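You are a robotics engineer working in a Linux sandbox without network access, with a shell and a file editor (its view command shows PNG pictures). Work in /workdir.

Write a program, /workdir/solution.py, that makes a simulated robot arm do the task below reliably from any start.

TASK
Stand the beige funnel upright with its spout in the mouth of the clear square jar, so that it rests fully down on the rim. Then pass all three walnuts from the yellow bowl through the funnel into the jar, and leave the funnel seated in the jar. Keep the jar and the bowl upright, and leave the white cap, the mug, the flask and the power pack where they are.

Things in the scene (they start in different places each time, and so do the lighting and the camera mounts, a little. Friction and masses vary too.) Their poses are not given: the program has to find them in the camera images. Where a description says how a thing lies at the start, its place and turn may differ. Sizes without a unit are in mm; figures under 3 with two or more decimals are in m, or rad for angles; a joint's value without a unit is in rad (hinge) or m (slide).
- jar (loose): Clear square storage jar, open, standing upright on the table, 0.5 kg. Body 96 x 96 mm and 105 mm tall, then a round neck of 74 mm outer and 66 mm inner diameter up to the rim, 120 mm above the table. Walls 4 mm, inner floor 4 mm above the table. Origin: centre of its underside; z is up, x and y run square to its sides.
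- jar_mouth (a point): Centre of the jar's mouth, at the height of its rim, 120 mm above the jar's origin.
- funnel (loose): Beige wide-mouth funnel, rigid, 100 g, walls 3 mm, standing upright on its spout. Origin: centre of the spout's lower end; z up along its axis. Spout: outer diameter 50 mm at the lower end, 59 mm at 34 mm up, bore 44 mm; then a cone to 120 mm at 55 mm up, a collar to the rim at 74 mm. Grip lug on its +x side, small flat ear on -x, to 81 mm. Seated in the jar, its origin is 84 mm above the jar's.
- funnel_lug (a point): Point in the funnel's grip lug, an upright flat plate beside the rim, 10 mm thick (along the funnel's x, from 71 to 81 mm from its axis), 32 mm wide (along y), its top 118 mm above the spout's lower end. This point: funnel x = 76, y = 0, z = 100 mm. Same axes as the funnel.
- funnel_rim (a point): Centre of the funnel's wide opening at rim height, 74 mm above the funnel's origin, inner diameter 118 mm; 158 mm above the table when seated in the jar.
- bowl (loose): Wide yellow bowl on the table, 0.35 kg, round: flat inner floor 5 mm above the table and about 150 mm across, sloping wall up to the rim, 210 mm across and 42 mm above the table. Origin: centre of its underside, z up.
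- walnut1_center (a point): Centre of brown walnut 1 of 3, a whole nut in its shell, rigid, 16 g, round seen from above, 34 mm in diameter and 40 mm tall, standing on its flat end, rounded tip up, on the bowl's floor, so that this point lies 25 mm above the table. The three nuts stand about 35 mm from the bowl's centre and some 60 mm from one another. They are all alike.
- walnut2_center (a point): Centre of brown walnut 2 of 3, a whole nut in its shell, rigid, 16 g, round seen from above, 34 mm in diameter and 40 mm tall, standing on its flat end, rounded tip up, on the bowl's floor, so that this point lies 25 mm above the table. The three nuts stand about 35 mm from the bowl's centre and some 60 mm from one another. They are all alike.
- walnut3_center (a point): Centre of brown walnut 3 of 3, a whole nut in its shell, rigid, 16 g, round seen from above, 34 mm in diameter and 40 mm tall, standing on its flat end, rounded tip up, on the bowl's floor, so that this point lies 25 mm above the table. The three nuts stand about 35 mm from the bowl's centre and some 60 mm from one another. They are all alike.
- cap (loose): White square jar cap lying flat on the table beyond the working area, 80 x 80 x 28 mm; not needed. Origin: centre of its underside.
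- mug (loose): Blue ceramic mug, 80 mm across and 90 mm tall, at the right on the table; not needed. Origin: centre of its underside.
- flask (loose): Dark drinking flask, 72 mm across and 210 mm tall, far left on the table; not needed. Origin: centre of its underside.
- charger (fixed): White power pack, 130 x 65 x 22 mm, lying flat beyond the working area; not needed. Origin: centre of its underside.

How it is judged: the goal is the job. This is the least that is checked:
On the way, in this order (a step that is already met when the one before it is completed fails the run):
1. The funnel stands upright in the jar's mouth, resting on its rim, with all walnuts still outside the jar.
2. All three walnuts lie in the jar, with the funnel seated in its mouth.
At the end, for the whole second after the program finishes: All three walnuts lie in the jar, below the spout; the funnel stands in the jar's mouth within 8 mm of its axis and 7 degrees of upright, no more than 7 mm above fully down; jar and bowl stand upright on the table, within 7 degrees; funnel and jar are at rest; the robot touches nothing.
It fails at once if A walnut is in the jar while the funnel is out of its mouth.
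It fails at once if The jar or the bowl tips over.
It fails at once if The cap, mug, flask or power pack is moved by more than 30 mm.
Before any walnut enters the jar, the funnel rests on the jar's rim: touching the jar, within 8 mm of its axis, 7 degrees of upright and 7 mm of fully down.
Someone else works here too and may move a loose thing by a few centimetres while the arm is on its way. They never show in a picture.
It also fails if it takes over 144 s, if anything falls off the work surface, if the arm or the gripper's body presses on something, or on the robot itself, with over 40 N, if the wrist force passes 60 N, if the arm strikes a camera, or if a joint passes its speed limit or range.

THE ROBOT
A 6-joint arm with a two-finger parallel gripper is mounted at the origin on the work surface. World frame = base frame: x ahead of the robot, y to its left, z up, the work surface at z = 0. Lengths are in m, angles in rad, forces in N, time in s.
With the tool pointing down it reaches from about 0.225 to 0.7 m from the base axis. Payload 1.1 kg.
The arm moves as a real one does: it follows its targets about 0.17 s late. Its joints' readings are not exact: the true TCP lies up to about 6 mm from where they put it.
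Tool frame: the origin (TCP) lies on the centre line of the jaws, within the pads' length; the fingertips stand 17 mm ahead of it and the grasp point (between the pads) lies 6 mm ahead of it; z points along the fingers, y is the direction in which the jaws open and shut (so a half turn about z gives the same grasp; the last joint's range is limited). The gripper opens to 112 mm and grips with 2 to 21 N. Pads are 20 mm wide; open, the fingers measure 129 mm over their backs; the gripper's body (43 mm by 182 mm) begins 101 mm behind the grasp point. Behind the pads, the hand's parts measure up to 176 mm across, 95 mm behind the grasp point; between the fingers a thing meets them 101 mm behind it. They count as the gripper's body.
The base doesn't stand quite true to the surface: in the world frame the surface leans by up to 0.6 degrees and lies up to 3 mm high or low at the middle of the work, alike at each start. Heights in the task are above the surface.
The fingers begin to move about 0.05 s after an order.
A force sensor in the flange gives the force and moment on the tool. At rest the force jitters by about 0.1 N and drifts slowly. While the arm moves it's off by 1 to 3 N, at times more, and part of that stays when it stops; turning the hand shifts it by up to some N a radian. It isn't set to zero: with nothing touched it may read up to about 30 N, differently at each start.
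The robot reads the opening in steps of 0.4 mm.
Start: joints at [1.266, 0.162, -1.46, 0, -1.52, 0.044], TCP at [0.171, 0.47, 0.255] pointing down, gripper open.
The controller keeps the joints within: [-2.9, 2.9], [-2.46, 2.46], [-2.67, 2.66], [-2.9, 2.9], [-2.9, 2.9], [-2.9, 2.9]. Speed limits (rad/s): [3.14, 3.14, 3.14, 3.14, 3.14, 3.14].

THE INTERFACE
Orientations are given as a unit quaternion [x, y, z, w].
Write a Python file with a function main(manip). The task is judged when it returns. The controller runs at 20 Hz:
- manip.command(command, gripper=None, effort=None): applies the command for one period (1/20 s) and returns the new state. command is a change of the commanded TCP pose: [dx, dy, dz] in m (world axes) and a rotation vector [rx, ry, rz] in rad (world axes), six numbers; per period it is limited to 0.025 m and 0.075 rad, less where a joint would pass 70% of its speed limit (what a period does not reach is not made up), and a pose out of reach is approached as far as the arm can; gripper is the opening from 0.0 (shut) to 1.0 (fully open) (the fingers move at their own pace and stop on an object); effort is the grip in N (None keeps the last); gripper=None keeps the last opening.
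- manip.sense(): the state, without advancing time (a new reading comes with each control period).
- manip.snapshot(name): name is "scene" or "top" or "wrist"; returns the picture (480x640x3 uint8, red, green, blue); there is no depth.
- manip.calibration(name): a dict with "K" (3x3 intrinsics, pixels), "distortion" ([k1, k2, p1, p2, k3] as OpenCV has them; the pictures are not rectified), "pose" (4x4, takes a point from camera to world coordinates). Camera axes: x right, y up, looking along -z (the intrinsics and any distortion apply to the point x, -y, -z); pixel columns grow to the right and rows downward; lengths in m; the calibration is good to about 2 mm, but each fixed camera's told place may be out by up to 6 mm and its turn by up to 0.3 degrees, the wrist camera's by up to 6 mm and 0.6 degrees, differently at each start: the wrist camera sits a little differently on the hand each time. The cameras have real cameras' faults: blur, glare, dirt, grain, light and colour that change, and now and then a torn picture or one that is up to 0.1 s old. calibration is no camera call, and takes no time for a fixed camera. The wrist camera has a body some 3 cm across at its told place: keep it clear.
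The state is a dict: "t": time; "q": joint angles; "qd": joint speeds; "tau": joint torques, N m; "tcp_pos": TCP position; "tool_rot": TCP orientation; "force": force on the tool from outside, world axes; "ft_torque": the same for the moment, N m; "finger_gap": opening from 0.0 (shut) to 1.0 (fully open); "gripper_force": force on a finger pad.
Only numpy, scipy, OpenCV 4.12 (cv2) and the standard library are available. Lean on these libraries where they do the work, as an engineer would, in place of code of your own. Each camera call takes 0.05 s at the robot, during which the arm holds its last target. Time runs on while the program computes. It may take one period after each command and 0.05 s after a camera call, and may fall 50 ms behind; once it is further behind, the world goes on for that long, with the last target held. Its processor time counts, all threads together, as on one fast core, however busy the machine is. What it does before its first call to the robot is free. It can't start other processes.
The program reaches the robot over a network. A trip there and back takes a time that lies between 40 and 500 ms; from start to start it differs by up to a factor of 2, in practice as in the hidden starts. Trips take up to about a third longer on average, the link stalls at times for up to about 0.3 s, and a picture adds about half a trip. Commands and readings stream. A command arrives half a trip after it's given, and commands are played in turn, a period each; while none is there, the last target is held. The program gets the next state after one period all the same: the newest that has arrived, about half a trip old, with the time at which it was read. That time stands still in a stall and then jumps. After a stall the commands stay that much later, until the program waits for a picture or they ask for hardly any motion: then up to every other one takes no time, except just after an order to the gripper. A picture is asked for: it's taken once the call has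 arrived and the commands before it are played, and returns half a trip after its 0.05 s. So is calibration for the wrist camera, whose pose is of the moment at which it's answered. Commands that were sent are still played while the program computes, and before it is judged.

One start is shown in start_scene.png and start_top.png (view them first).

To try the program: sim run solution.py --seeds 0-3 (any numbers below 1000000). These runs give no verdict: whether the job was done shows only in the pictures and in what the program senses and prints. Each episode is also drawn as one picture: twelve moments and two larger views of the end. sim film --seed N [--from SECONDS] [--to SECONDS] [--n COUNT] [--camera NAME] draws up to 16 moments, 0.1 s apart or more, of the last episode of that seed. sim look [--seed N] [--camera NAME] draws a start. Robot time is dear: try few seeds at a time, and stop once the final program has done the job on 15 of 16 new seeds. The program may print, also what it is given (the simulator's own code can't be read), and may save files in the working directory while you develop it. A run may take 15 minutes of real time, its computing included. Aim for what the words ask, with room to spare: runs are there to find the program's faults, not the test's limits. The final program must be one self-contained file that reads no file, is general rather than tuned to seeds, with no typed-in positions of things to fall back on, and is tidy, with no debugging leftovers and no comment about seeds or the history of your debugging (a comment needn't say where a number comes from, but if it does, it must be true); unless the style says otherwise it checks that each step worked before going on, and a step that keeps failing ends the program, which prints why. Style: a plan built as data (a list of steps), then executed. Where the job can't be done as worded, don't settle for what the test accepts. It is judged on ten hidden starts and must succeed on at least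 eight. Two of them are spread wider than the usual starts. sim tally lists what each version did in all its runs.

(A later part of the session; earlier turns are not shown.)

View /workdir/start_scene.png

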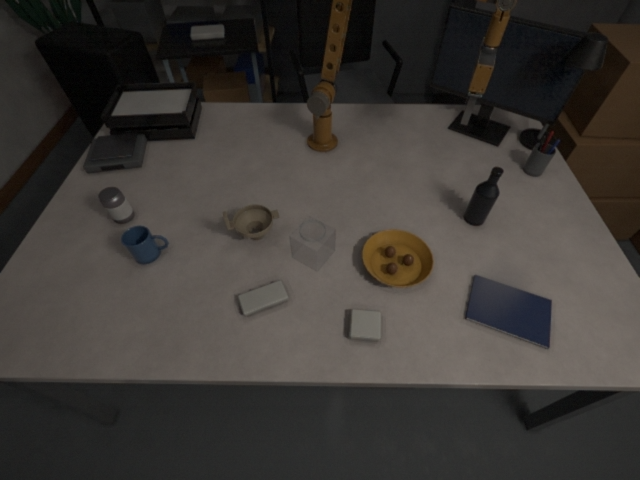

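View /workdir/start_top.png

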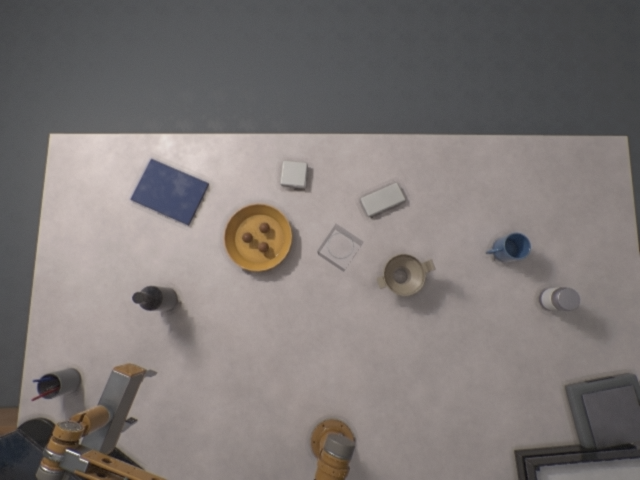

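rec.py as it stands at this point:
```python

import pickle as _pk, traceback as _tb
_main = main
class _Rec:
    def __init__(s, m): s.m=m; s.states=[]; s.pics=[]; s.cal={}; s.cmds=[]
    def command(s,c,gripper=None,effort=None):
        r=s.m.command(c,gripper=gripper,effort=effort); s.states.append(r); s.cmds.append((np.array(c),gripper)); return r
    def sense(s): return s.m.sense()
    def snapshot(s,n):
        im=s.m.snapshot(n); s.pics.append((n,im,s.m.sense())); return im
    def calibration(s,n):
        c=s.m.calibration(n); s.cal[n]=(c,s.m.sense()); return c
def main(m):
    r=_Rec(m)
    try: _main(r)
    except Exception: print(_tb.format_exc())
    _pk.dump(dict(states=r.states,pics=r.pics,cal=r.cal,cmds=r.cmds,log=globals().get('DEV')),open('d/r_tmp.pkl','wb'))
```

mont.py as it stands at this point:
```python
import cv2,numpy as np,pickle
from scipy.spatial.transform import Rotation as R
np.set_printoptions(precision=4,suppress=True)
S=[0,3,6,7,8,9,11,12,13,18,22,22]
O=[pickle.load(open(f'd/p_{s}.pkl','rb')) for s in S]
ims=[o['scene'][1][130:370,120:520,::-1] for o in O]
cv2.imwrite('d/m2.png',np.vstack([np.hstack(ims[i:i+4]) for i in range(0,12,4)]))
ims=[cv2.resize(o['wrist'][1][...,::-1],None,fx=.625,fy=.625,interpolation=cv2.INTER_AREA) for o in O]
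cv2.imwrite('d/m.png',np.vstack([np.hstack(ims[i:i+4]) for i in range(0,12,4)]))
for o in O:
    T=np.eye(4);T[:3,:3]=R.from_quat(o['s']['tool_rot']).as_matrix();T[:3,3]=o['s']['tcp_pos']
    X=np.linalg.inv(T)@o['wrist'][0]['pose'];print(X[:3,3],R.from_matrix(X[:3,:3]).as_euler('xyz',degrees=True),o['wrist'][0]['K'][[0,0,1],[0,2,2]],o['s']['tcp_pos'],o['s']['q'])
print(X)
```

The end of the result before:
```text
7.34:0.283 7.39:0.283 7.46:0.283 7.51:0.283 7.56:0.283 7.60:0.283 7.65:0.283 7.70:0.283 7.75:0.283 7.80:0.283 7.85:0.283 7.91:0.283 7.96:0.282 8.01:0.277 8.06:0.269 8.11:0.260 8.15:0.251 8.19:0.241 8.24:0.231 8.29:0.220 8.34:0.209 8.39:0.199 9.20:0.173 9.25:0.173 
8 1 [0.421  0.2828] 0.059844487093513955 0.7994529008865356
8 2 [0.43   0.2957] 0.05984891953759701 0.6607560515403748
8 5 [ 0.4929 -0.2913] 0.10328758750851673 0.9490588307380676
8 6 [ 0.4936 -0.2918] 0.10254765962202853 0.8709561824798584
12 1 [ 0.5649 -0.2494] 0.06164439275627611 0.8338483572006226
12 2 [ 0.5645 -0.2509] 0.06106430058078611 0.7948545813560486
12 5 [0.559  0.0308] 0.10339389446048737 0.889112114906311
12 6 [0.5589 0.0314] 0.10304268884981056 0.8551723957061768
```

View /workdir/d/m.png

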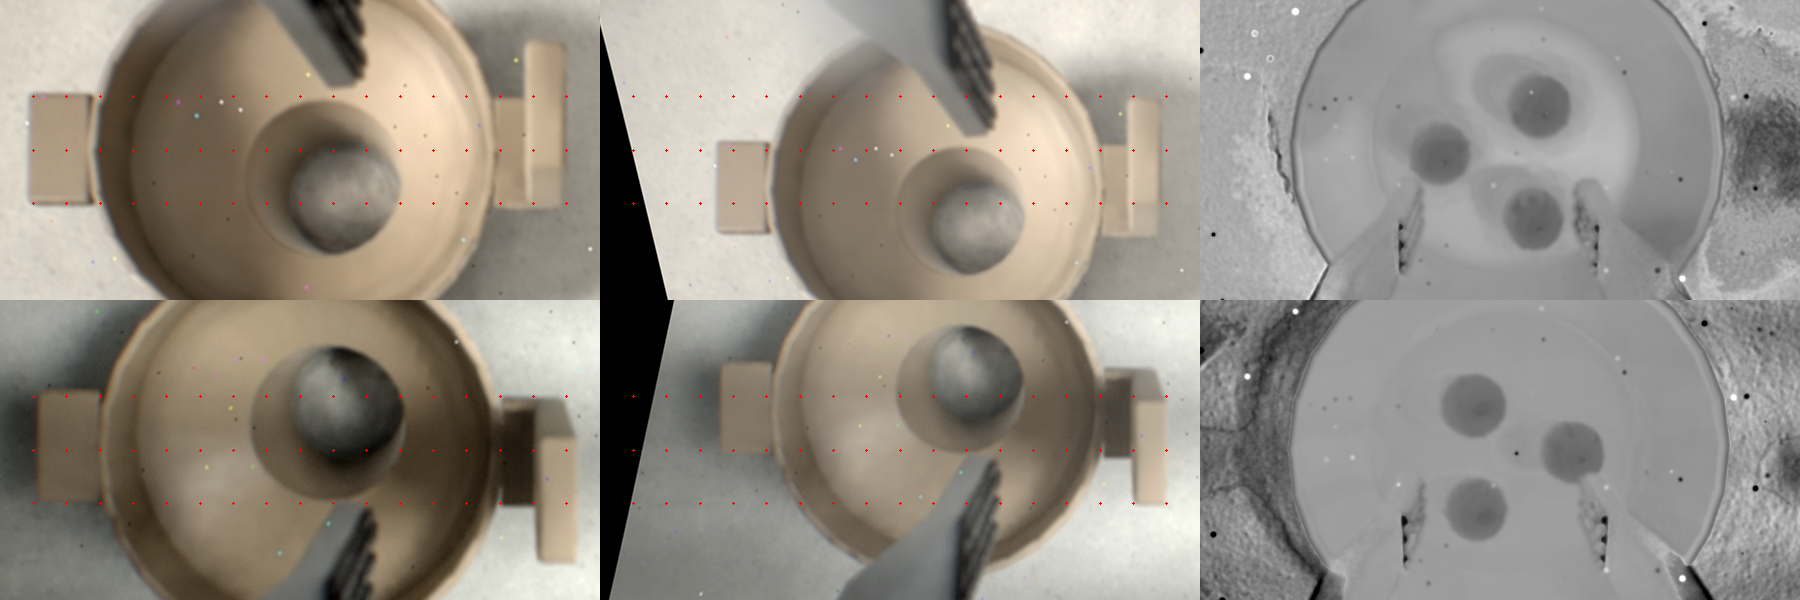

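```bash
cd /workdir; cat > solution.py <<'E'
"""Seat the funnel in the jar, then pass the three walnuts through it.

The fixed cameras find things roughly. Every contact is then aimed with the wrist camera, which is
first calibrated on the fingers in its own picture; as things may be moved meanwhile, each one is
looked at again from just above it. Things are found by matching models of their edges.
Lengths are in m unless a name says mm. A hand pose is (x, y, z, yaw), the tool pointing down.
"""
from collections import namedtuple

import cv2
import numpy as np
from scipy.optimize import least_squares
from scipy.spatial.transform import Rotation

cv2.setNumThreads(1)


class StepFailed(Exception):
    """A step did not do what it should; the message says why."""


def require(condition, reason):
    if not condition:
        raise StepFailed(reason)


# ---------------------------------------------------------------------------- geometry

def rot_z(angle):
    c, s = np.cos(angle), np.sin(angle)
    return np.array([[c, -s, 0], [s, c, 0], [0, 0, 1]])


def frame(rotation, position):
    result = np.eye(4)
    result[:3, :3], result[:3, 3] = rotation, position
    return result


def apply(pose, points):
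    return np.asarray(points) @ pose[:3, :3].T + pose[:3, 3]


def nudged(pose, change, pivot):
    """The pose shifted by change[:3] and turned by the rotation vector change[3:] about pivot."""
    turn = Rotation.from_rotvec(change[3:]).as_matrix()
    return frame(turn, pivot - turn @ pivot + change[:3]) @ pose


def wrap(angle, period=2 * np.pi):
    return (angle + period / 2) % period - period / 2


def azimuth(point):
    return np.arctan2(point[1], point[0])


def yaw_of(pose):
    return azimuth(pose[:3, 0])


def tilt_of(pose):
    return np.arccos(min(1.0, abs(pose[2, 2])))


def apart(a, b):
    """Level distance between two points."""
    return float(np.hypot(a[0] - b[0], a[1] - b[1]))


# An edge model is an array of rows (point, unit tangent).

def circle(radius_mm, z_mm, count):
    angle = (np.arange(count) + 0.5) * 2 * np.pi / count
    c, s, zero = np.cos(angle), np.sin(angle), np.zeros(count)
    return np.c_[radius_mm / 1000 * c, radius_mm / 1000 * s, zero + z_mm / 1000, -s, c, zero]


def polyline(corners_mm, step_mm):
    corners = np.array(corners_mm, float)
    parts = []
    for a, b in zip(corners[:-1], corners[1:]):
        length = np.linalg.norm(b - a)
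        count = max(1, round(length / step_mm))
        share = (np.arange(count)[:, None] + 0.5) / count
        parts.append(np.c_[(a + share * (b - a)) / 1000, np.tile((b - a) / length, (count, 1))])
    return np.vstack(parts)


def rectangle(x0, x1, half_y, z, step_mm):
    return polyline([(x0, -half_y, z), (x1, -half_y, z), (x1, half_y, z), (x0, half_y, z), (x0, -half_y, z)], step_mm)


def placed(pose, edges):
    return np.c_[apply(pose, edges[:, :3]), edges[:, 3:] @ pose[:3, :3].T]


def jar_edges(step_mm):
    uprights = [polyline([(x, y, 0), (x, y, 105)], 2 * step_mm) for x in (-48, 48) for y in (-48, 48)]
    return np.vstack([rectangle(-48, 48, 48, 0, step_mm), rectangle(-48, 48, 48, 105, step_mm), *uprights])


# ---------------------------------------------------------------------------- things and robot

JAR_BOX = jar_edges(5)
JAR_ROUGH = np.vstack([jar_edges(12), circle(37, 118, 24)])
JAR_HEIGHT = 0.120

FUNNEL_RIM = circle(60.5, 74, 60)
FUNNEL_THROAT = circle(26.5, 34, 24)
FUNNEL_BORE = circle(22, 0, 24)
FUNNEL_ROUND = np.vstack([FUNNEL_RIM, circle(57.7, 74, 30), FUNNEL_THROAT])
FUNNEL_TABS = np.vstack([rectangle(71, 81, 16, 118, 2.5),
                         polyline([(-63, -16, 75), (-80.5, -16, 75), (-80.5, 16, 75), (-63, 16, 75)], 2.5)])
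FUNNEL_ROUGH = np.vstack([FUNNEL_RIM[::2], polyline([(76, -16, 74), (76, -16, 118), (76, 16, 118), (76, 16, 74)], 8)])
LUG_GRASP = np.array([0.076, 0, 0.102])
LUG_TOP = 0.118
LUG_THICKNESS = 0.010
SEATED_HEIGHT = 0.084

BOWL_RIM = circle(103, 42, 96)
WALNUTS = 3
WALNUT_RADIUS = 0.017
WALNUT_HEIGHT = 0.025  # of its centre above the table

# Outline of the open +y finger as the wrist camera sees it, in the tool frame, fitted to wrist pictures.
FINGER_FRONT_MM = [(10, 57, 13.5), (10, 62.9, 13.5), (10, 63, -22.3), (10, 68.3, -47.4), (10, 67.5, -58.5)]
FINGER_BACK_MM = [(9, 55.8, 13.3), (-10, 55.8, 13.3), (-10, 57.6, -30.7), (-10, 61.5, -50.5), (-10, 60, -66.6)]
FINGERS = np.vstack([polyline(np.multiply(line, (1, side, 1)), 2)
                     for line in (FINGER_FRONT_MM, FINGER_BACK_MM) for side in (1, -1)])
FULL_GAP = 0.112
FINGERTIP = 0.017  # ahead of the TCP
GRASP_POINT = 0.006
UPPER_ARM, FOREARM, SHOULDER_DROP = 0.383, 0.438, 0.099  # fitted to joint readings, tool pointing down
WORK_LOW, WORK_HIGH = (0.12, -0.58), (0.76, 0.58)  # the part of the table that is searched
TRAVEL_HEIGHT = 0.26  # the fingertips, and a walnut in them, clear everything


# ---------------------------------------------------------------------------- vision

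class View:
    """A picture, the camera that took it, and a mask of the pixels that can be used."""

    def __init__(self, image, calibration, pose):
        self.image, self.pose = cv2.medianBlur(image, 3), np.array(pose, float)
        self.K = np.array(calibration["K"], float)
        self.distortion = np.array(calibration["distortion"], float)
        self.log = np.log(image.astype(np.float32) + 12)
        self.smooth = cv2.GaussianBlur(np.log(self.image.astype(np.float32) + 12), (0, 0), 0.8)
        self.mask = np.zeros(image.shape[:2], np.float32)
        self.mask[4:-4, 4:-4] = 1

    def project(self, points):
        local = (points - self.pose[:3, 3]) @ self.pose[:3, :3]
        x, y = -local[..., 0] / local[..., 2], local[..., 1] / local[..., 2]
        k1, k2, p1, p2, k3 = self.distortion
        r2 = np.minimum(x * x + y * y, 0.9)
        radial = 1 + r2 * (k1 + r2 * (k2 + r2 * k3))
        u = x * radial + 2 * p1 * x * y + p2 * (r2 + 2 * x * x)
        v = y * radial + 2 * p2 * x * y + p1 * (r2 + 2 * y * y)
        return np.stack([self.K[0, 0] * u + self.K[0, 2], self.K[1, 1] * v + self.K[1, 2]], -1)

    def hide(self, outline):
        """Mask out a polygon of world points, with a margin."""
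        polygon = [np.round(self.project(outline)).astype(np.int32)]
        cv2.fillPoly(self.mask, polygon, 0)
        cv2.polylines(self.mask, polygon, True, 0, 14)

    def visible(self, points):
        return sample(self.mask, self.project(points)[None])[0] > 0.99

    def drop_shading(self):
        """Keep only colour edges for fitting."""
        self.smooth = self.smooth - self.smooth.mean(2, keepdims=True)


def sample(image, pixels):
    return cv2.remap(image, pixels.astype(np.float32), None, cv2.INTER_LINEAR, borderMode=cv2.BORDER_REPLICATE)


class Grid:
    """A level grid of places, onto which pictures are projected at chosen heights."""

    def __init__(self, low, high, cell):
        self.cell, self.fields = cell, {}
        self.x, self.y = np.meshgrid(np.arange(low[0], high[0], cell), np.arange(low[1], high[1], cell), indexing="ij")

    def pixels(self, view, z):
        return view.project(np.dstack([self.x, self.y, np.full_like(self.x, z)]))

    def field(self, view, z):
        """Edge directions at height z as (cos, sin) of twice the angle, and the match with an upright edge."""
        key = view, round(z, 3)
        if key not in self.fields:
            pixels = self.pixels(view, z)
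            flat = cv2.GaussianBlur(sample(view.log, pixels), (0, 0), 0.7)
            gx, gy = cv2.Sobel(flat, cv2.CV_32F, 0, 1), cv2.Sobel(flat, cv2.CV_32F, 1, 0)
            xx, yy, xy = (a @ np.ones(3, np.float32) for a in (gx * gx, gy * gy, gx * gy))
            scale = sample(view.mask, pixels) / (xx + yy + 4 * np.median((xx + yy)[::3, ::3]) + 1e-3)
            c, s = (yy - xx) * scale, -2 * xy * scale
            away = 2 * np.arctan2(self.y - view.pose[1, 3], self.x - view.pose[0, 3]).astype(np.float32)
            self.fields[key] = c, s, c * np.cos(away) + s * np.sin(away)
        return self.fields[key]

    def score(self, view, edges, margin):
        """How well the edges match with their origin in each cell, leaving out a margin of cells."""
        nx, ny = np.subtract(self.x.shape, 2 * margin)
        total = np.zeros((nx, ny), np.float32)
        for x, y, z, tx, ty, tz in edges.tolist():
            i, j = margin + round(x / self.cell), margin + round(y / self.cell)
            part = np.s_[i:i + nx, j:j + ny]
            c, s, upright = self.field(view, z)
            total += upright[part] if abs(tz) > 0.7 else (tx * tx - ty * ty) * c[part] + 2 * tx * ty * s[part]
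        return total / len(edges)


def search(views, edges, low, high, z=0.0, yaws=(0.0,), cell=0.002, slack=1, avoid=()):
    """Best upright pose of an edge model between two corners, and its score (at most 1).

    The views may disagree by slack cells; avoid lists (centre, radius) circles to leave out.
    """
    margin = int(np.hypot(edges[:, 0], edges[:, 1]).max() / cell) + 2
    grid = Grid(np.subtract(low, margin * cell), np.add(high, margin * cell), cell)
    x, y = grid.x[margin:-margin, margin:-margin], grid.y[margin:-margin, margin:-margin]
    kernel = np.ones((slack, slack), np.uint8)
    turned = [placed(frame(rot_z(yaw), (0, 0, z)), edges) for yaw in yaws]
    scores = np.array([np.mean([cv2.dilate(grid.score(view, model, margin), kernel) for view in views], 0)
                       for model in turned])
    for centre, radius in avoid:
        scores[:, np.hypot(x - centre[0], y - centre[1]) < radius] = -1
    k, i, j = np.unravel_index(scores.argmax(), scores.shape)
    return frame(rot_z(yaws[k]), (x[i, j], y[i, j], z)), float(scores[k, i, j])


def search_near(views, edges, guess, span, **options):
    return search(views, edges, guess[:2, 3] - span, guess[:2, 3] + span, guess[2, 3], **options)


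def trace(view, edges, reach):
    """For each model edge: the picture's edge within reach pixels of it, its normal and its weight."""
    start = view.project(edges[:, :3])
    along = view.project(edges[:, :3] + 1e-4 * edges[:, 3:]) - start
    along /= np.linalg.norm(along, axis=1, keepdims=True)
    normal = along[:, ::-1] * (1, -1)
    offsets = np.arange(-reach - 2, reach + 2.1, 0.5)
    line = start[:, None] + offsets[:, None] * normal[:, None]
    strip = np.mean([sample(view.smooth, line + k * along[:, None]) for k in (-2, 0, 2)], 0)
    slope = np.linalg.norm(strip[:, 4:] - strip[:, :-4], axis=2)
    peak = (slope[:, 1:-1] >= slope[:, :-2]) & (slope[:, 1:-1] > slope[:, 2:])
    best = (peak * slope[:, 1:-1] * np.exp(-0.5 * (offsets[3:-3] / (0.6 * reach)) ** 2)).argmax(1) + 1
    a, b, c = (slope[np.arange(len(best)), best + k] for k in (-1, 0, 1))
    offset = offsets[best + 2] + 0.25 * np.clip((a - c) / np.minimum(a - 2 * b + c, -1e-9), -2, 2)
    grain = 2 * np.median(np.linalg.norm(view.smooth[::8, 2::8] - view.smooth[::8, :-2:8], axis=2)) + 0.004
    weight = view.visible(edges[:, :3]) * peak.any(1) * b * b / (b * b + grain ** 2)
    return start + offset[:, None] * normal, normal, weight


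def refine(view, edges, guess, spread, reaches=(6, 4, 3)):
    """Fit an edge model's pose, given the expected errors of the guess (shift, turn).

    Returns the pose and the share of the edges in sight that it explains.
    """
    pivot = apply(guess, edges[:, :3].mean(0))

    def pose(p):
        return nudged(guess, p * spread, pivot)

    def misses(p):
        return np.sum((view.project(apply(pose(p), edges[:, :3])) - found) * normal, 1)

    def residuals(p):
        miss = misses(p)
        return np.r_[np.sqrt(weight) * miss / (1 + (miss / (0.3 * reach)) ** 2) ** 0.35, p]

    p = np.zeros(6)
    for reach in reaches:
        found, normal, weight = trace(view, placed(pose(p), edges), reach)
        p = least_squares(residuals, p, method="lm", max_nfev=70, xtol=1e-3, ftol=1e-3).x
    in_sight = max(view.visible(apply(pose(p), edges[:, :3])).sum(), 0.2 * len(edges))
    return pose(p), float(np.sum(weight * (np.abs(misses(p)) < 1.5)) / in_sight)


def fit_funnel(view, guess, spread):
    """Refine the funnel's pose, using only as much of the bore as shows through the throat."""
    eye = apply(np.linalg.inv(guess), view.pose[:3, 3])
    bore = FUNNEL_BORE[:, :3]
    crossing = bore + (eye - bore) * FUNNEL_THROAT[0, 2] / eye[2]
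    edges = np.vstack([FUNNEL_ROUND, FUNNEL_TABS, FUNNEL_BORE[np.hypot(*crossing[:, :2].T) < 0.025]])
    return refine(view, edges, guess, spread, (8, 5, 3, 3))


def find_funnel(view, guess, turn=0.5):
    """The funnel within a few cm and turn rad of the guess."""
    centre, _ = search_near([view], FUNNEL_ROUND, guess, 0.06)
    yaws = yaw_of(guess) + np.arange(-turn, turn, 0.04)
    rough, _ = search_near([view], np.vstack([FUNNEL_RIM[::2], FUNNEL_TABS]), centre, 0.003, yaws=yaws)
    pose, quality = fit_funnel(view, rough, (0.003, 0.003, 0.004, 0.03, 0.03, 0.05))
    require(quality > 0.35, f"the funnel is not recognised (match {quality:.2f})")
    return pose


def find_jar(view, guess):
    yaws = yaw_of(guess) + np.arange(-np.pi / 4, np.pi / 4, 0.05)
    rough, _ = search_near([view], JAR_ROUGH, guess, 0.06, yaws=yaws)
    pose, quality = refine(view, JAR_BOX, rough, (0.003, 0.003, 0.004, 0.003, 0.003, 0.05))
    require(quality > 0.25, f"the jar is not recognised (match {quality:.2f})")
    return pose


def find_bowl(view, guess):
    rough, _ = search_near([view], BOWL_RIM, guess, 0.07)
    view.drop_shading()
    pose, quality = refine(view, BOWL_RIM, rough, (0.003, 0.003, 0.004, 0.003, 0.003, 0), (10, 6, 4))
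    require(quality > 0.4, f"the bowl is not recognised (match {quality:.2f})")
    return pose


def find_walnuts(view, bowl):
    """Centres of the walnuts in the bowl: discs of a redder hue than the bowl's, whatever the shading."""
    centre, cell = bowl[:3, 3], 0.001
    z = centre[2] + WALNUT_HEIGHT
    grid = Grid(centre[:2] - 0.13, centre[:2] + 0.13, cell)
    pixels = grid.pixels(view, z)
    red, green, blue = cv2.split(cv2.GaussianBlur(sample(view.image, pixels).astype(np.float32), (0, 0), 1))
    hue = (green - blue) / np.maximum(red - blue, 4)
    distance = np.hypot(grid.x - centre[0], grid.y - centre[1])
    usable = (sample(view.mask, pixels) > 0.99) & (distance < 0.12) & (red - blue > 0.2 * red)
    require(usable.any(), "the bowl's floor is not in sight")
    brown = (usable & (hue < np.median(hue[usable]) - 0.14)).astype(np.float32)
    size = round(2 * WALNUT_RADIUS / cell) + 1
    disc = cv2.getStructuringElement(cv2.MORPH_ELLIPSE, (size, size)).astype(np.float32)
    cover = cv2.filter2D(brown, -1, disc / disc.sum()) * (distance < 0.10)
    cover = cv2.GaussianBlur(cover, (0, 0), 1.5)
    walnuts = []
    while len(walnuts) < WALNUTS and cover.max() > 0.45:
        i, j = np.unravel_index(cover.argmax(), cover.shape)
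        walnuts.append(np.array([grid.x[i, j], grid.y[i, j], z]))
        cover[np.hypot(grid.x - grid.x[i, j], grid.y - grid.y[i, j]) < 1.7 * WALNUT_RADIUS] = 0
    return walnuts


def walnut_in_funnel(view, funnel):
    """Whether a walnut shows, redder than the funnel, on the cone or in the spout."""
    points = apply(funnel, np.vstack([circle(r, 34 + max(0, r - 26) * 0.7, 3 * r)[:, :3] for r in range(2, 54, 2)]))
    pixels = view.project(points)
    bore = view.project(apply(funnel, 1.1 * FUNNEL_BORE[:, :3])).astype(np.float32)
    on_wall = np.array([cv2.pointPolygonTest(bore, pixel, False) < 0 for pixel in pixels.tolist()])
    colour = sample(view.smooth, pixels[None])[0][on_wall & view.visible(points)]
    redness = colour[:, 0] - colour[:, 1]
    return np.mean(redness > np.median(redness) + 0.16) > 0.03


def find_tall_things(views):
    """Level places of dark things, such as the flask, that stand high enough to meet the gripper's body."""
    grid = Grid(WORK_LOW, np.add(WORK_HIGH, 0.1), 0.01)
    dark = np.ones(grid.x.shape, bool)
    for view in views:
        light = view.image.mean(2, dtype=np.float32)
        table = np.median(sample(light, grid.pixels(view, 0)))
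        for z in (0.03, 0.06, 0.09, 0.12):
            dark &= sample(light, grid.pixels(view, z)) < 0.6 * table
    return np.c_[grid.x[dark], grid.y[dark]]


# ---------------------------------------------------------------------------- motion

def tool_frame(state):
    return frame(Rotation.from_quat(state["tool_rot"]).as_matrix(), state["tcp_pos"])


def hand_pose(position, yaw):
    """A hand pose whose yaw is counted so that the last joint stays within half a turn of zero."""
    return np.r_[position[:3], azimuth(position) + wrap(yaw - azimuth(position))]


def at_height(pose, z):
    return np.r_[pose[:2], z, pose[3]]


def within_reach(poses):
    """The hand poses, drawn in towards the base where they lie beyond the arm's length."""
    limit = np.sqrt((UPPER_ARM + FOREARM - 0.01) ** 2 - (poses[:, 2] + SHOULDER_DROP) ** 2)
    return np.c_[poses[:, :2] * np.minimum(1, limit / np.hypot(poses[:, 0], poses[:, 1]))[:, None], poses[:, 2:]]


def reach_cost(pose):
    """Grows from zero as the hand pose nears the edge of the arm's reach or of the last joint's range."""
    radius, twist = np.hypot(pose[0], pose[1]), abs(pose[3] - azimuth(pose))
    return 100 * (max(0, radius - 0.68) + max(0, 0.28 - radius)) + 50 * max(0, twist - 2.5)


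def clearance(pose, boxes, obstacles):
    """Least level gap between boxes (x, y, half x, half y) in the hand's frame and circles (x, y, radius)."""
    if len(obstacles) == 0:
        return np.inf
    obstacles = np.asarray(obstacles)
    local = (obstacles[:, :2] - pose[:2]) @ rot_z(pose[3])[:2, :2]
    return min(np.min(np.linalg.norm(np.maximum(np.abs(local - box[:2]) - box[2:], 0), axis=1) - obstacles[:, 2])
               for box in np.asarray(boxes))


HAND_BOXES = [(0, 0, 0.025, 0.091), (0.04, 0, 0.05, 0.025)]  # the gripper's body, the camera


class Robot:
    """Smooth moves with the tool pointing down, the gripper, and the wrist camera."""

    def __init__(self, manip):
        self.manip = manip
        self.lens = manip.calibration("wrist")
        self.state = manip.sense()
        self.told_mount = self.mount = np.linalg.inv(tool_frame(self.state)) @ self.lens["pose"]
        self.pose = self.measured_pose()

    @property
    def gap(self):
        return self.state["finger_gap"] * FULL_GAP

    def measured_pose(self):
        return hand_pose(self.state["tcp_pos"], yaw_of(tool_frame(self.state)))

    def hold(self, periods):
        for _ in range(periods):
            self.state = self.manip.command(np.zeros(6))

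    def move(self, goal, speed=0.4, force_limit=25, carried=(0, 0, 0)):
        """Move so that the point carried (in the hand's level frame) sweeps round the base to its goal."""
        ends = [pose[:3] + rot_z(pose[3]) @ carried for pose in (self.pose, goal)]
        first, last = (np.array([np.hypot(*end[:2]), azimuth(end), end[2], pose[3]])
                       for end, pose in zip(ends, (self.pose, goal)))

        def path(count):
            share = np.linspace(0, 1, count + 1)[:, None]
            radius, angle, z, yaw = (first + (last - first) * share ** 2 * (3 - 2 * share)).T
            points = np.c_[radius * np.cos(angle), radius * np.sin(angle), z] - [rot_z(a) @ carried for a in yaw]
            return within_reach(np.c_[points, yaw])

        x, y, z, yaw = path(20).T
        span2 = x * x + y * y + (z + SHOULDER_DROP) ** 2
        elbow = np.arccos((span2 - UPPER_ARM ** 2 - FOREARM ** 2) / (2 * UPPER_ARM * FOREARM))
        base = np.arctan2(y, x)
        loads = [np.linalg.norm(np.diff([x, y, z]), axis=0) / speed, np.abs(np.diff(yaw)) / 1.35,
                 np.abs(np.diff([base, elbow, base - yaw])).max(0) / 1.7]
        least = 0.25 + 1.5 * np.sqrt(np.linalg.norm(goal[:3] - self.pose[:3]) / 2.5)
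        rest_force = self.state["force"]
        for pose in path(int(20 * max(least, 20 * np.max(loads))) + 1)[1:]:
            step = pose - self.pose
            self.state, self.pose = self.manip.command(np.r_[step[:3], 0, 0, step[3]]), pose
            if step[2] < 0 and np.linalg.norm(self.state["force"] - rest_force) > force_limit:
                self.move(at_height(self.pose, self.pose[2] + 0.03))
                raise StepFailed("the hand met something on its way down")

    def rise(self):
        if self.pose[2] < TRAVEL_HEIGHT - 0.008:
            self.move(at_height(self.pose, TRAVEL_HEIGHT))

    def travel(self, goal, **options):
        """Up, across and down."""
        self.rise()
        self.move(at_height(goal, max(goal[2], TRAVEL_HEIGHT)), **options)
        if goal[2] < TRAVEL_HEIGHT:
            self.move(goal)

    def set_gap(self, gap, effort=None):
        self.state = self.manip.command(np.zeros(6), gripper=gap / FULL_GAP, effort=effort)

    def work_fingers(self, gap, effort=None):
        """Open or shut the fingers and wait until they have arrived or stopped on something."""
        self.set_gap(gap, effort)
        readings = {}
        for _ in range(80):
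            self.hold(1)
            readings[self.state["t"]] = self.gap
            recent = list(readings.values())[-4:]
            pressing = gap < self.gap and self.state["gripper_force"] > 1
            if abs(self.gap - gap) < 0.0015 or (pressing and len(recent) == 4 and np.ptp(recent) < 0.0005):
                return

    def picture(self):
        """A wrist picture taken at rest."""
        for wait in (8, 2, 4, 8):
            self.hold(wait)
            image = self.manip.snapshot("wrist")
            self.state = self.manip.sense()
            if np.abs(self.state["qd"]).max() < 0.04:
                self.pose = self.measured_pose()
                return image
        raise StepFailed("the arm does not come to rest")

    def look(self):
        """A view from the wrist camera, with the hand masked out."""
        image = self.picture()
        tool = tool_frame(self.state)
        view = View(image, self.lens, tool @ self.mount)
        finger = np.array(FINGER_FRONT_MM + [(10, 69, -90), (-10, 56, -90)] + FINGER_BACK_MM[::-1]) / 1000
        finger[:, 1] -= (FULL_GAP - self.gap) / 2
        for side in (1, -1):
            view.hide(apply(tool, finger * (1, side, 1)))
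        view.mask[int(view.project(apply(tool, (0.024, 0, -0.095)))[1]):] = 0
        return view

    def calibrate_camera(self):
        """Correct the wrist camera's mount from where the open fingers appear."""
        view = View(self.picture(), self.lens, self.told_mount)
        hand, quality = refine(view, FINGERS, np.eye(4), [0.003] * 3 + [0.004] * 3, (20, 14, 8, 4, 3))
        require(quality > 0.55, f"the fingers are not recognised (match {quality:.2f})")
        self.mount = np.linalg.inv(hand) @ self.told_mount


# ---------------------------------------------------------------------------- the job

class Job:
    """What is known of the scene, and the actions and checks from which the plan is built."""

    def __init__(self, manip):
        self.manip, self.robot = manip, Robot(manip)
        self.jar = self.funnel = self.bowl = None  # poses in the world
        self.grip = None  # the held funnel's pose in the tool frame
        self.tall_things = []  # circles (x, y, radius)
        self.view = None

    def observe(self, find, *arguments, hide=None):
        """Look, and return what find makes of the view; a bad picture is taken again."""
        for tries_left in (2, 1, 0):
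            self.view = self.robot.look()
            if hide is not None:
                self.view.hide(apply(tool_frame(self.robot.state), hide))
            try:
                return find(self.view, *arguments)
            except StepFailed:
                if not tries_left:
                    raise

    def hover(self, aim, update, tolerance=0.003):
        """Go to the hand pose aim() and call update() to look, until looking no longer changes the aim."""
        for _ in range(4):
            goal = aim()
            self.robot.move(goal)
            update()
            if apart(aim(), goal) < tolerance:
                return
        raise StepFailed("the target does not stay in one place")

    # Finding things

    def calibrate(self):
        self.robot.calibrate_camera()

    def survey(self):
        views = []
        for name in ("top", "scene"):
            calibration = self.manip.calibration(name)
            views.append(View(self.manip.snapshot(name), calibration, calibration["pose"]))
        found, taken = [], []
        for name, edges, yaws, least, room in (("bowl", BOWL_RIM[::2], (0.0,), 0.65, 0.14),
                                               ("funnel", FUNNEL_RIM, (0.0,), 0.5, 0.10),
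                                               ("jar", JAR_ROUGH, np.radians(np.arange(0, 90, 7.5)), 0.25, 0)):
            pose, score = search(views, edges, WORK_LOW, WORK_HIGH, yaws=yaws, cell=0.003, slack=3, avoid=taken)
            require(score > least, f"the {name} is not found (match {score:.2f})")
            found.append(pose)
            taken.append((pose[:2, 3], room))
        self.bowl, funnel, self.jar = found
        self.funnel, _ = search_near(views, FUNNEL_ROUGH, funnel, 0.012, yaws=np.radians(np.arange(0, 360, 5)))
        self.tall_things = [(x, y, 0.015) for x, y in find_tall_things(views)
                            if min(apart((x, y), pose[:2, 3]) for pose in found) > 0.11]

    # The funnel

    def lug_pose(self, lift=0.0):
        """The hand pose that grasps the lug, raised by lift, with the last joint near the middle of its range."""
        point = apply(self.funnel, LUG_GRASP) + (0, 0, GRASP_POINT + lift)
        across = yaw_of(self.funnel) + np.pi / 2
        middle = azimuth(point) + 0.5 * (self.robot.pose[3] - azimuth(self.robot.pose))
        return hand_pose(point, middle + wrap(across - middle, np.pi))

    def update_funnel(self, turn=0.5, hide=None):
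        self.funnel = self.observe(find_funnel, self.funnel, turn, hide=hide)

    def grasp_funnel(self):
        robot = self.robot
        robot.work_fingers(0.05) if robot.gap < 0.04 else robot.set_gap(0.05)
        robot.travel(at_height(self.lug_pose(), TRAVEL_HEIGHT + max(0, self.funnel[2, 3])))
        self.update_funnel(np.pi)
        if apart(self.lug_pose(), robot.pose) > 0.04:
            robot.move(at_height(self.lug_pose(), robot.pose[2]))
        above = LUG_TOP + 0.012 + FINGERTIP - LUG_GRASP[2] - GRASP_POINT
        self.hover(lambda: self.lug_pose(above), self.update_funnel, 0.004)
        robot.move(self.lug_pose(), 0.08, force_limit=12)
        self.update_funnel()
        require(apart(self.lug_pose(), robot.pose) < 0.005, "the lug is no longer between the fingers")
        robot.work_fingers(0, effort=21)
        self.grip = np.linalg.inv(tool_frame(robot.state)) @ self.funnel
        require(abs(robot.gap - LUG_THICKNESS) < 0.004, f"the fingers shut to {robot.gap * 1000:.0f} mm, not on the lug")
        robot.move(at_height(robot.pose, max(TRAVEL_HEIGHT, robot.pose[2] + 0.07)), 0.25)

    def check_funnel_held(self):
        """The funnel hangs upright in the hand; this also measures just where."""
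        def find(view):
            pose, quality = fit_funnel(view, tool_frame(self.robot.state) @ self.grip,
                                       (0.003, 0.003, 0.003, 0.04, 0.04, 0.01))
            require(quality > 0.35, f"the funnel is not seen in the hand (match {quality:.2f})")
            return pose

        self.funnel = self.observe(find)
        self.grip = np.linalg.inv(tool_frame(self.robot.state)) @ self.funnel
        require(abs(self.robot.gap - LUG_THICKNESS) < 0.004, "the funnel has slipped out of the hand")

    def seat_funnel(self):
        robot = self.robot
        spout = apply(self.grip, (0, 0, 0.025)) * (1, -1, -1)  # in the hand's level frame
        beside = np.array([0.015, -0.065 * np.sign(spout[1]), 0])  # where the jar shows next to the funnel

        def over_jar(yaw, lift):
            return hand_pose(self.jar[:3, 3] + (0, 0, SEATED_HEIGHT + 0.025 + lift) - rot_z(yaw) @ spout, yaw)

        def viewpoint(yaw):
            return at_height(hand_pose(self.jar[:3, 3] - rot_z(yaw) @ beside, yaw), TRAVEL_HEIGHT)

        def cost(yaw):
            seat, view = over_jar(yaw, 0), viewpoint(yaw)
            swept = [(spout[0], spout[1], 0.06, 0.085), *HAND_BOXES]
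            room = min(clearance(pose, swept, self.tall_things) for pose in (seat, view))
            return (reach_cost(seat) + reach_cost(view) + 100 * max(0, 0.05 - room)
                    + 20 * max(0, 0.27 - apart(seat, self.bowl[:2, 3])) + 0.3 * abs(view[3] - robot.pose[3]))

        outline = apply(self.grip, circle(63, 74, 24)[:, :3])

        def update_jar():
            self.jar = self.observe(find_jar, self.jar, hide=outline)

        yaw = min(np.arange(0, 2 * np.pi, 0.1), key=cost)
        robot.travel(viewpoint(yaw), speed=0.35, carried=spout)
        update_jar()
        robot.move(at_height(over_jar(yaw, 0), TRAVEL_HEIGHT), 0.3)
        self.hover(lambda: over_jar(yaw, JAR_HEIGHT - SEATED_HEIGHT + 0.010), update_jar)
        robot.move(over_jar(yaw, 0), 0.05, force_limit=10)
        robot.hold(6)
        self.funnel = tool_frame(robot.state) @ self.grip
        self.funnel[:3, 3] = self.jar[:3, 3] + (0, 0, SEATED_HEIGHT)
        robot.work_fingers(0.04)
        robot.move(at_height(robot.pose, TRAVEL_HEIGHT + 0.02))

    def check_funnel_seated(self):
        self.update_funnel()
        height, tilt = self.funnel[2, 3] - self.jar[2, 3] - SEATED_HEIGHT, np.degrees(tilt_of(self.funnel))
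        require(abs(height) < 0.007 and tilt < 5,
                f"the funnel stands {height * 1000:.0f} mm off its seat and leans {tilt:.1f} degrees")

    # The walnuts

    def update_walnuts(self):
        def find(view):
            bowl = find_bowl(view, self.bowl)
            return bowl, find_walnuts(view, bowl)

        self.bowl, walnuts = self.observe(find)
        return walnuts

    def look_into_bowl(self):
        self.robot.set_gap(0.054)
        self.robot.travel(hand_pose(np.r_[self.bowl[:2, 3], TRAVEL_HEIGHT], azimuth(self.bowl[:2, 3])))
        return self.update_walnuts()

    def choose_grasp(self, walnuts):
        """The walnut and yaw that leave most room for the fingers and the hand, with little turning."""
        tabs = apply(self.funnel, [(0.072, 0, 0), (-0.072, 0, 0)])
        high = [(*self.funnel[:2, 3], 0.062), *[(x, y, 0.02) for x, y, _ in tabs], *self.tall_things]
        fingers = [(0, side * 0.031, 0.010, 0.005) for side in (1, -1)]

        def cost(option):
            walnut, yaw = option
            pose = hand_pose(walnut, yaw)
            others = [(x, y, WALNUT_RADIUS) for x, y, _ in walnuts if apart((x, y), walnut) > 0]
            outermost = max(apart(walnut + rot_z(yaw) @ (0, y, 0), self.bowl[:2, 3]) for y in (-0.036, 0.036))
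            return (reach_cost(pose) + 100 * max(0, 0.05 - clearance(pose, HAND_BOXES, high))
                    + 200 * max(0, 0.015 - clearance(pose, fingers, others)) + 100 * max(0, outermost - 0.075)
                    + 0.3 * abs(pose[3] - self.robot.pose[3]))

        return min(((walnut, yaw) for walnut in walnuts for yaw in np.arange(0, 2 * np.pi, 0.15)), key=cost)

    def pick_walnut(self):
        robot = self.robot
        if robot.pose[2] < 0.1:
            robot.work_fingers(0.054)
        walnuts = self.look_into_bowl()
        require(walnuts, "no walnut is seen in the bowl")
        walnut, yaw = self.choose_grasp(walnuts)

        def aim(lift=0.045):
            return hand_pose(walnut + (0, 0, GRASP_POINT + 0.002 + lift), yaw)

        def update():
            nonlocal walnut
            seen = find_walnuts(robot.look(), self.bowl)
            require(seen, "the walnut is not seen from close by")
            nearest = min(seen, key=lambda other: apart(other, walnut))
            require(apart(nearest, walnut) < 0.008, "the walnut has been moved")
            walnut = nearest

        robot.move(at_height(aim(), TRAVEL_HEIGHT - 0.02))
        self.hover(aim, update, 0.004)
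        robot.move(aim(0), 0.08, force_limit=12)
        robot.hold(3)
        robot.work_fingers(0, effort=10)

    def check_walnut_held(self):
        gap = self.robot.gap
        require(0.027 < gap < 0.044, f"the fingers are {gap * 1000:.0f} mm apart, not on a walnut")

    def drop_walnut(self):
        """Lower the walnut to the funnel's throat and let go, so that it falls straight through."""
        robot = self.robot
        yaw = robot.pose[3] - azimuth(robot.pose) + azimuth(self.funnel[:2, 3])
        walnut_outline = circle(21, 6, 16)[:, :3]

        def aim(fingertips=0.095):
            return hand_pose(apply(self.funnel, (0, 0, 0.034)) + (0, 0, fingertips - 0.034 + FINGERTIP), yaw)

        def update():
            self.update_funnel(hide=walnut_outline)

        robot.travel(at_height(aim(), TRAVEL_HEIGHT))
        update()
        self.hover(aim, update, 0.004)
        self.check_walnut_held()
        robot.move(aim(0.049), 0.1, force_limit=12)
        robot.hold(5)
        robot.work_fingers(robot.gap + 0.012)
        robot.hold(4)
        robot.rise()

    def check_walnut_passed(self):
        self.check_funnel_seated()
        require(not walnut_in_funnel(self.view, self.funnel), "a walnut is caught in the funnel")

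    def check_bowl_empty(self):
        left = len(self.look_into_bowl())
        require(left == 0, f"{left} walnut(s) are still in the bowl")


# A step's actions and checks run in order. If one fails, the plan goes on from `back` steps earlier.
Step = namedtuple("Step", "name calls back", defaults=[0])
TRIES = 4

PLAN = [
    Step("calibrate the wrist camera", [Job.calibrate]),
    Step("find the bowl, funnel and jar", [Job.survey]),
    Step("take the funnel by its lug", [Job.grasp_funnel, Job.check_funnel_held]),
    Step("seat the funnel in the jar", [Job.seat_funnel]),
    Step("see that the funnel is seated", [Job.check_funnel_seated], back=2),
    *[step for n in range(1, WALNUTS + 1) for step in (
        Step(f"pick walnut {n}", [Job.pick_walnut, Job.check_walnut_held]),
        Step(f"drop walnut {n} through the funnel", [Job.drop_walnut]),
        Step(f"see that walnut {n} has passed", [Job.check_walnut_passed]))],
    Step("see that the bowl is empty", [Job.check_bowl_empty], back=3),
]


def main(manip):
    job = Job(manip)
    failures = [0] * len(PLAN)
    index = 0
    while index < len(PLAN):
        step = PLAN[index]
        try:
            for call in step.calls:
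                call(job)
        except StepFailed as reason:
            failures[index] += 1
            print(f"{manip.sense()['t']:5.1f} s  failed to {step.name}: {reason}")
            if failures[index] == TRIES:
                print("Giving up: this step keeps failing.")
                return
            index -= step.back
        else:
            print(f"{manip.sense()['t']:5.1f} s  done: {step.name}")
            index += 1
    print("The funnel is seated and all walnuts have passed through it.")
E
cat > rec.py <<'E'

import pickle as _pk, traceback as _tb, sys as _sys
_main = main
DEV=[];_R=[None]
class _Rec:
    def __init__(s, m): s.m=m; s.states=[]; s.pics=[]; s.cal={}; s.cmds=[]
    def command(s,c,gripper=None,effort=None):
        r=s.m.command(c,gripper=gripper,effort=effort); s.states.append(r); s.cmds.append((np.array(c),gripper)); return r
    def sense(s): return s.m.sense()
    def snapshot(s,n):
        im=s.m.snapshot(n); s.pics.append((n,im,s.m.sense())); return im
    def calibration(s,n):
        c=s.m.calibration(n); s.cal[n]=(c,s.m.sense()); return c
_refine=refine
def refine(view,edges,guess,*a,**k):
    p,q=_refine(view,edges,guess,*a,**k)
    DEV.append(dict(k=_sys._getframe(1).f_code.co_name,i=len(_R[0].pics)-1,cam=view.pose,edges=edges,guess=guess,pose=p,q=q,mask=view.mask>0.5));return p,q
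_fw=find_walnuts
def find_walnuts(view,bowl):
    w=_fw(view,bowl);DEV.append(dict(k='nuts',i=len(_R[0].pics)-1,cam=view.pose,nuts=w,bowl=bowl,mask=view.mask>0.5));return w
def main(m):
    r=_R[0]=_Rec(m)
    try: _main(r)
    except Exception: print(_tb.format_exc())
    for n in ('scene',): r.snapshot(n)
    _pk.dump(dict(states=r.states,pics=r.pics,cal=r.cal,cmds=r.cmds,log=DEV),open('d/r_tmp.pkl','wb'))
E
cat > go.sh <<'E'
cd /workdir; cat solution.py rec.py > dev.py
for s in "$@"; do sim run dev.py --seeds $s; mv d/r_tmp.pkl d/r_$s.pkl; done
E
cat > show.py <<'E'
import pickle,sys
from solution import *
np.set_printoptions(precision=1,suppress=True,linewidth=160)
o=pickle.load(open(f'd/r_{sys.argv[1]}.pkl','rb'));c=o['cal']['wrist'][0]
lo,hi=(int(sys.argv[2]),int(sys.argv[3])) if len(sys.argv)>2 else (0,999)
ims={}
for e in o['log']:
    n,im,st=o['pics'][e['i']];v=View(im,c,e['cam'])
    if e['i'] not in ims:
        x=np.ascontiguousarray(im[...,::-1]);x=cv2.convertScaleAbs(x,alpha=230/np.percentile(x,99));x[(cv2.morphologyEx(e['mask'].astype(np.uint8),cv2.MORPH_GRADIENT,np.ones((2,2)))>0)]=(255,0,0);ims[e['i']]=x
        cv2.putText(x,'%d t%.1f'%(e['i'],st['t']),(5,25),0,.8,(0,255,0),2)
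    x=ims[e['i']]
    if e['k']=='nuts':
        P=np.vstack([circle(17,0,24)[:,:3]+w for w in e['nuts']]+[np.zeros((0,3))]);print(e['i'],'%.1f'%st['t'],'nuts',*[w*1000 for w in e['nuts']])
    else:
        P=apply(e['pose'],e['edges'][:,:3]);p=e['pose'];print(e['i'],'%.1f'%st['t'],e['k'],p[:3,3]*1000,'yaw %.1f'%np.degrees(yaw_of(p)),'tilt',np.degrees(p[:2,2]),'q %.2f'%e['q'],'tcp',st['tcp_pos']*1000,'gap %.1f'%(st['finger_gap']*112))
    for u in v.project(P):cv2.circle(x,(round(u[0]),round(u[1])),1,(0,0,255),-1)
L=[x for i,x in ims.items() if lo<=i<=hi];k=3 if len(L)<=9 else 4 if len(L)<=16 else 5
L+=[L[0]*0]*(-len(L)%k)
M=np.vstack([np.hstack(L[i:i+k]) for i in range(0,len(L),k)]);f=1920/M.shape[1]
cv2.imwrite('d/m.png',cv2.resize(M,None,fx=f,fy=f,interpolation=cv2.INTER_AREA))
E
cat > t4.py <<'E'
import pickle,time
from solution import *
np.set_printoptions(precision=3,suppress=True,linewidth=160)
class M:
    def __init__(s,o):s.o=o
    def calibration(s,n):return s.o[n][0]
    def snapshot(s,n):return s.o[n][1]
    def sense(s):return s.o['s']
    def command(s,*a,**k):return s.o['s']
for s in [0,3,6,7,8,9,11,12,13,18,22]:
    j=Job(M(pickle.load(open(f'd/p_{s}.pkl','rb'))));t=time.process_time();j.calibrate();j.survey()
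    T=np.array(j.tall_things).reshape(-1,3)
    print(s,'%.2f'%(time.process_time()-t),(j.robot.mount-j.robot.told_mount)[:3,3]*1000,j.bowl[:2,3],j.funnel[:2,3],j.jar[:2,3],len(T),T.min(0,initial=9)[:2],T.max(0,initial=-9)[:2])
E
OMP_NUM_THREADS=1 python3 t4.py
```

```text
0 0.82 [ 1.761 -2.917 -0.134] [0.528 0.056] [ 0.48  -0.165] [0.375 0.29 ] 82 [ 0.39 -0.53] [0.73 0.54]
3 0.79 [-1.862 -0.979  0.699] [ 0.495 -0.103] [0.482 0.319] [ 0.462 -0.316] 45 [ 0.43 -0.52] [0.63 0.6 ]
6 0.82 [-1.245 -2.199  2.452] [ 0.462 -0.214] [0.614 0.082] [0.375 0.305] 135 [ 0.39 -0.57] [0.82 0.58]
7 0.79 [-1.662  1.614 -0.522] [0.504 0.05 ] [ 0.496 -0.203] [0.51  0.284] 117 [ 0.38 -0.54] [0.78 0.58]
8 0.85 [ 0.101  1.945 -0.466] [ 0.504 -0.292] [0.425 0.283] [0.477 0.014] 116 [ 0.36 -0.54] [0.77 0.6 ]
9 0.85 [-0.474 -2.559  0.428] [ 0.588 -0.067] [ 0.462 -0.333] [0.51  0.323] 73 [ 0.37 -0.55] [0.77 0.6 ]
11 0.85 [ 3.34  -1.092 -3.717] [ 0.405 -0.304] [0.609 0.337] [0.486 0.041] 16 [ 0.42 -0.55] [0.76 0.54]
12 0.82 [-3.184 -0.638  2.254] [0.564 0.038] [ 0.568 -0.241] [0.612 0.251] 99 [ 0.42 -0.49] [0.74 0.61]
13 0.77 [-0.407 -2.923  1.536] [0.621 0.032] [ 0.36  -0.233] [0.459 0.323] 74 [ 0.37 -0.55] [0.79 0.58]
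18 0.81 [ 2.208 -1.223  2.272] [ 0.456 -0.382] [0.532 0.31 ] [0.438 0.074] 108 [ 0.39 -0.48] [0.77 0.6 ]
22 0.80 [ 1.261 -1.027 -3.2  ] [ 0.495 -0.232] [0.633 0.011] [0.378 0.335] 109 [ 0.39 -0.54] [0.75 0.6 ]
```

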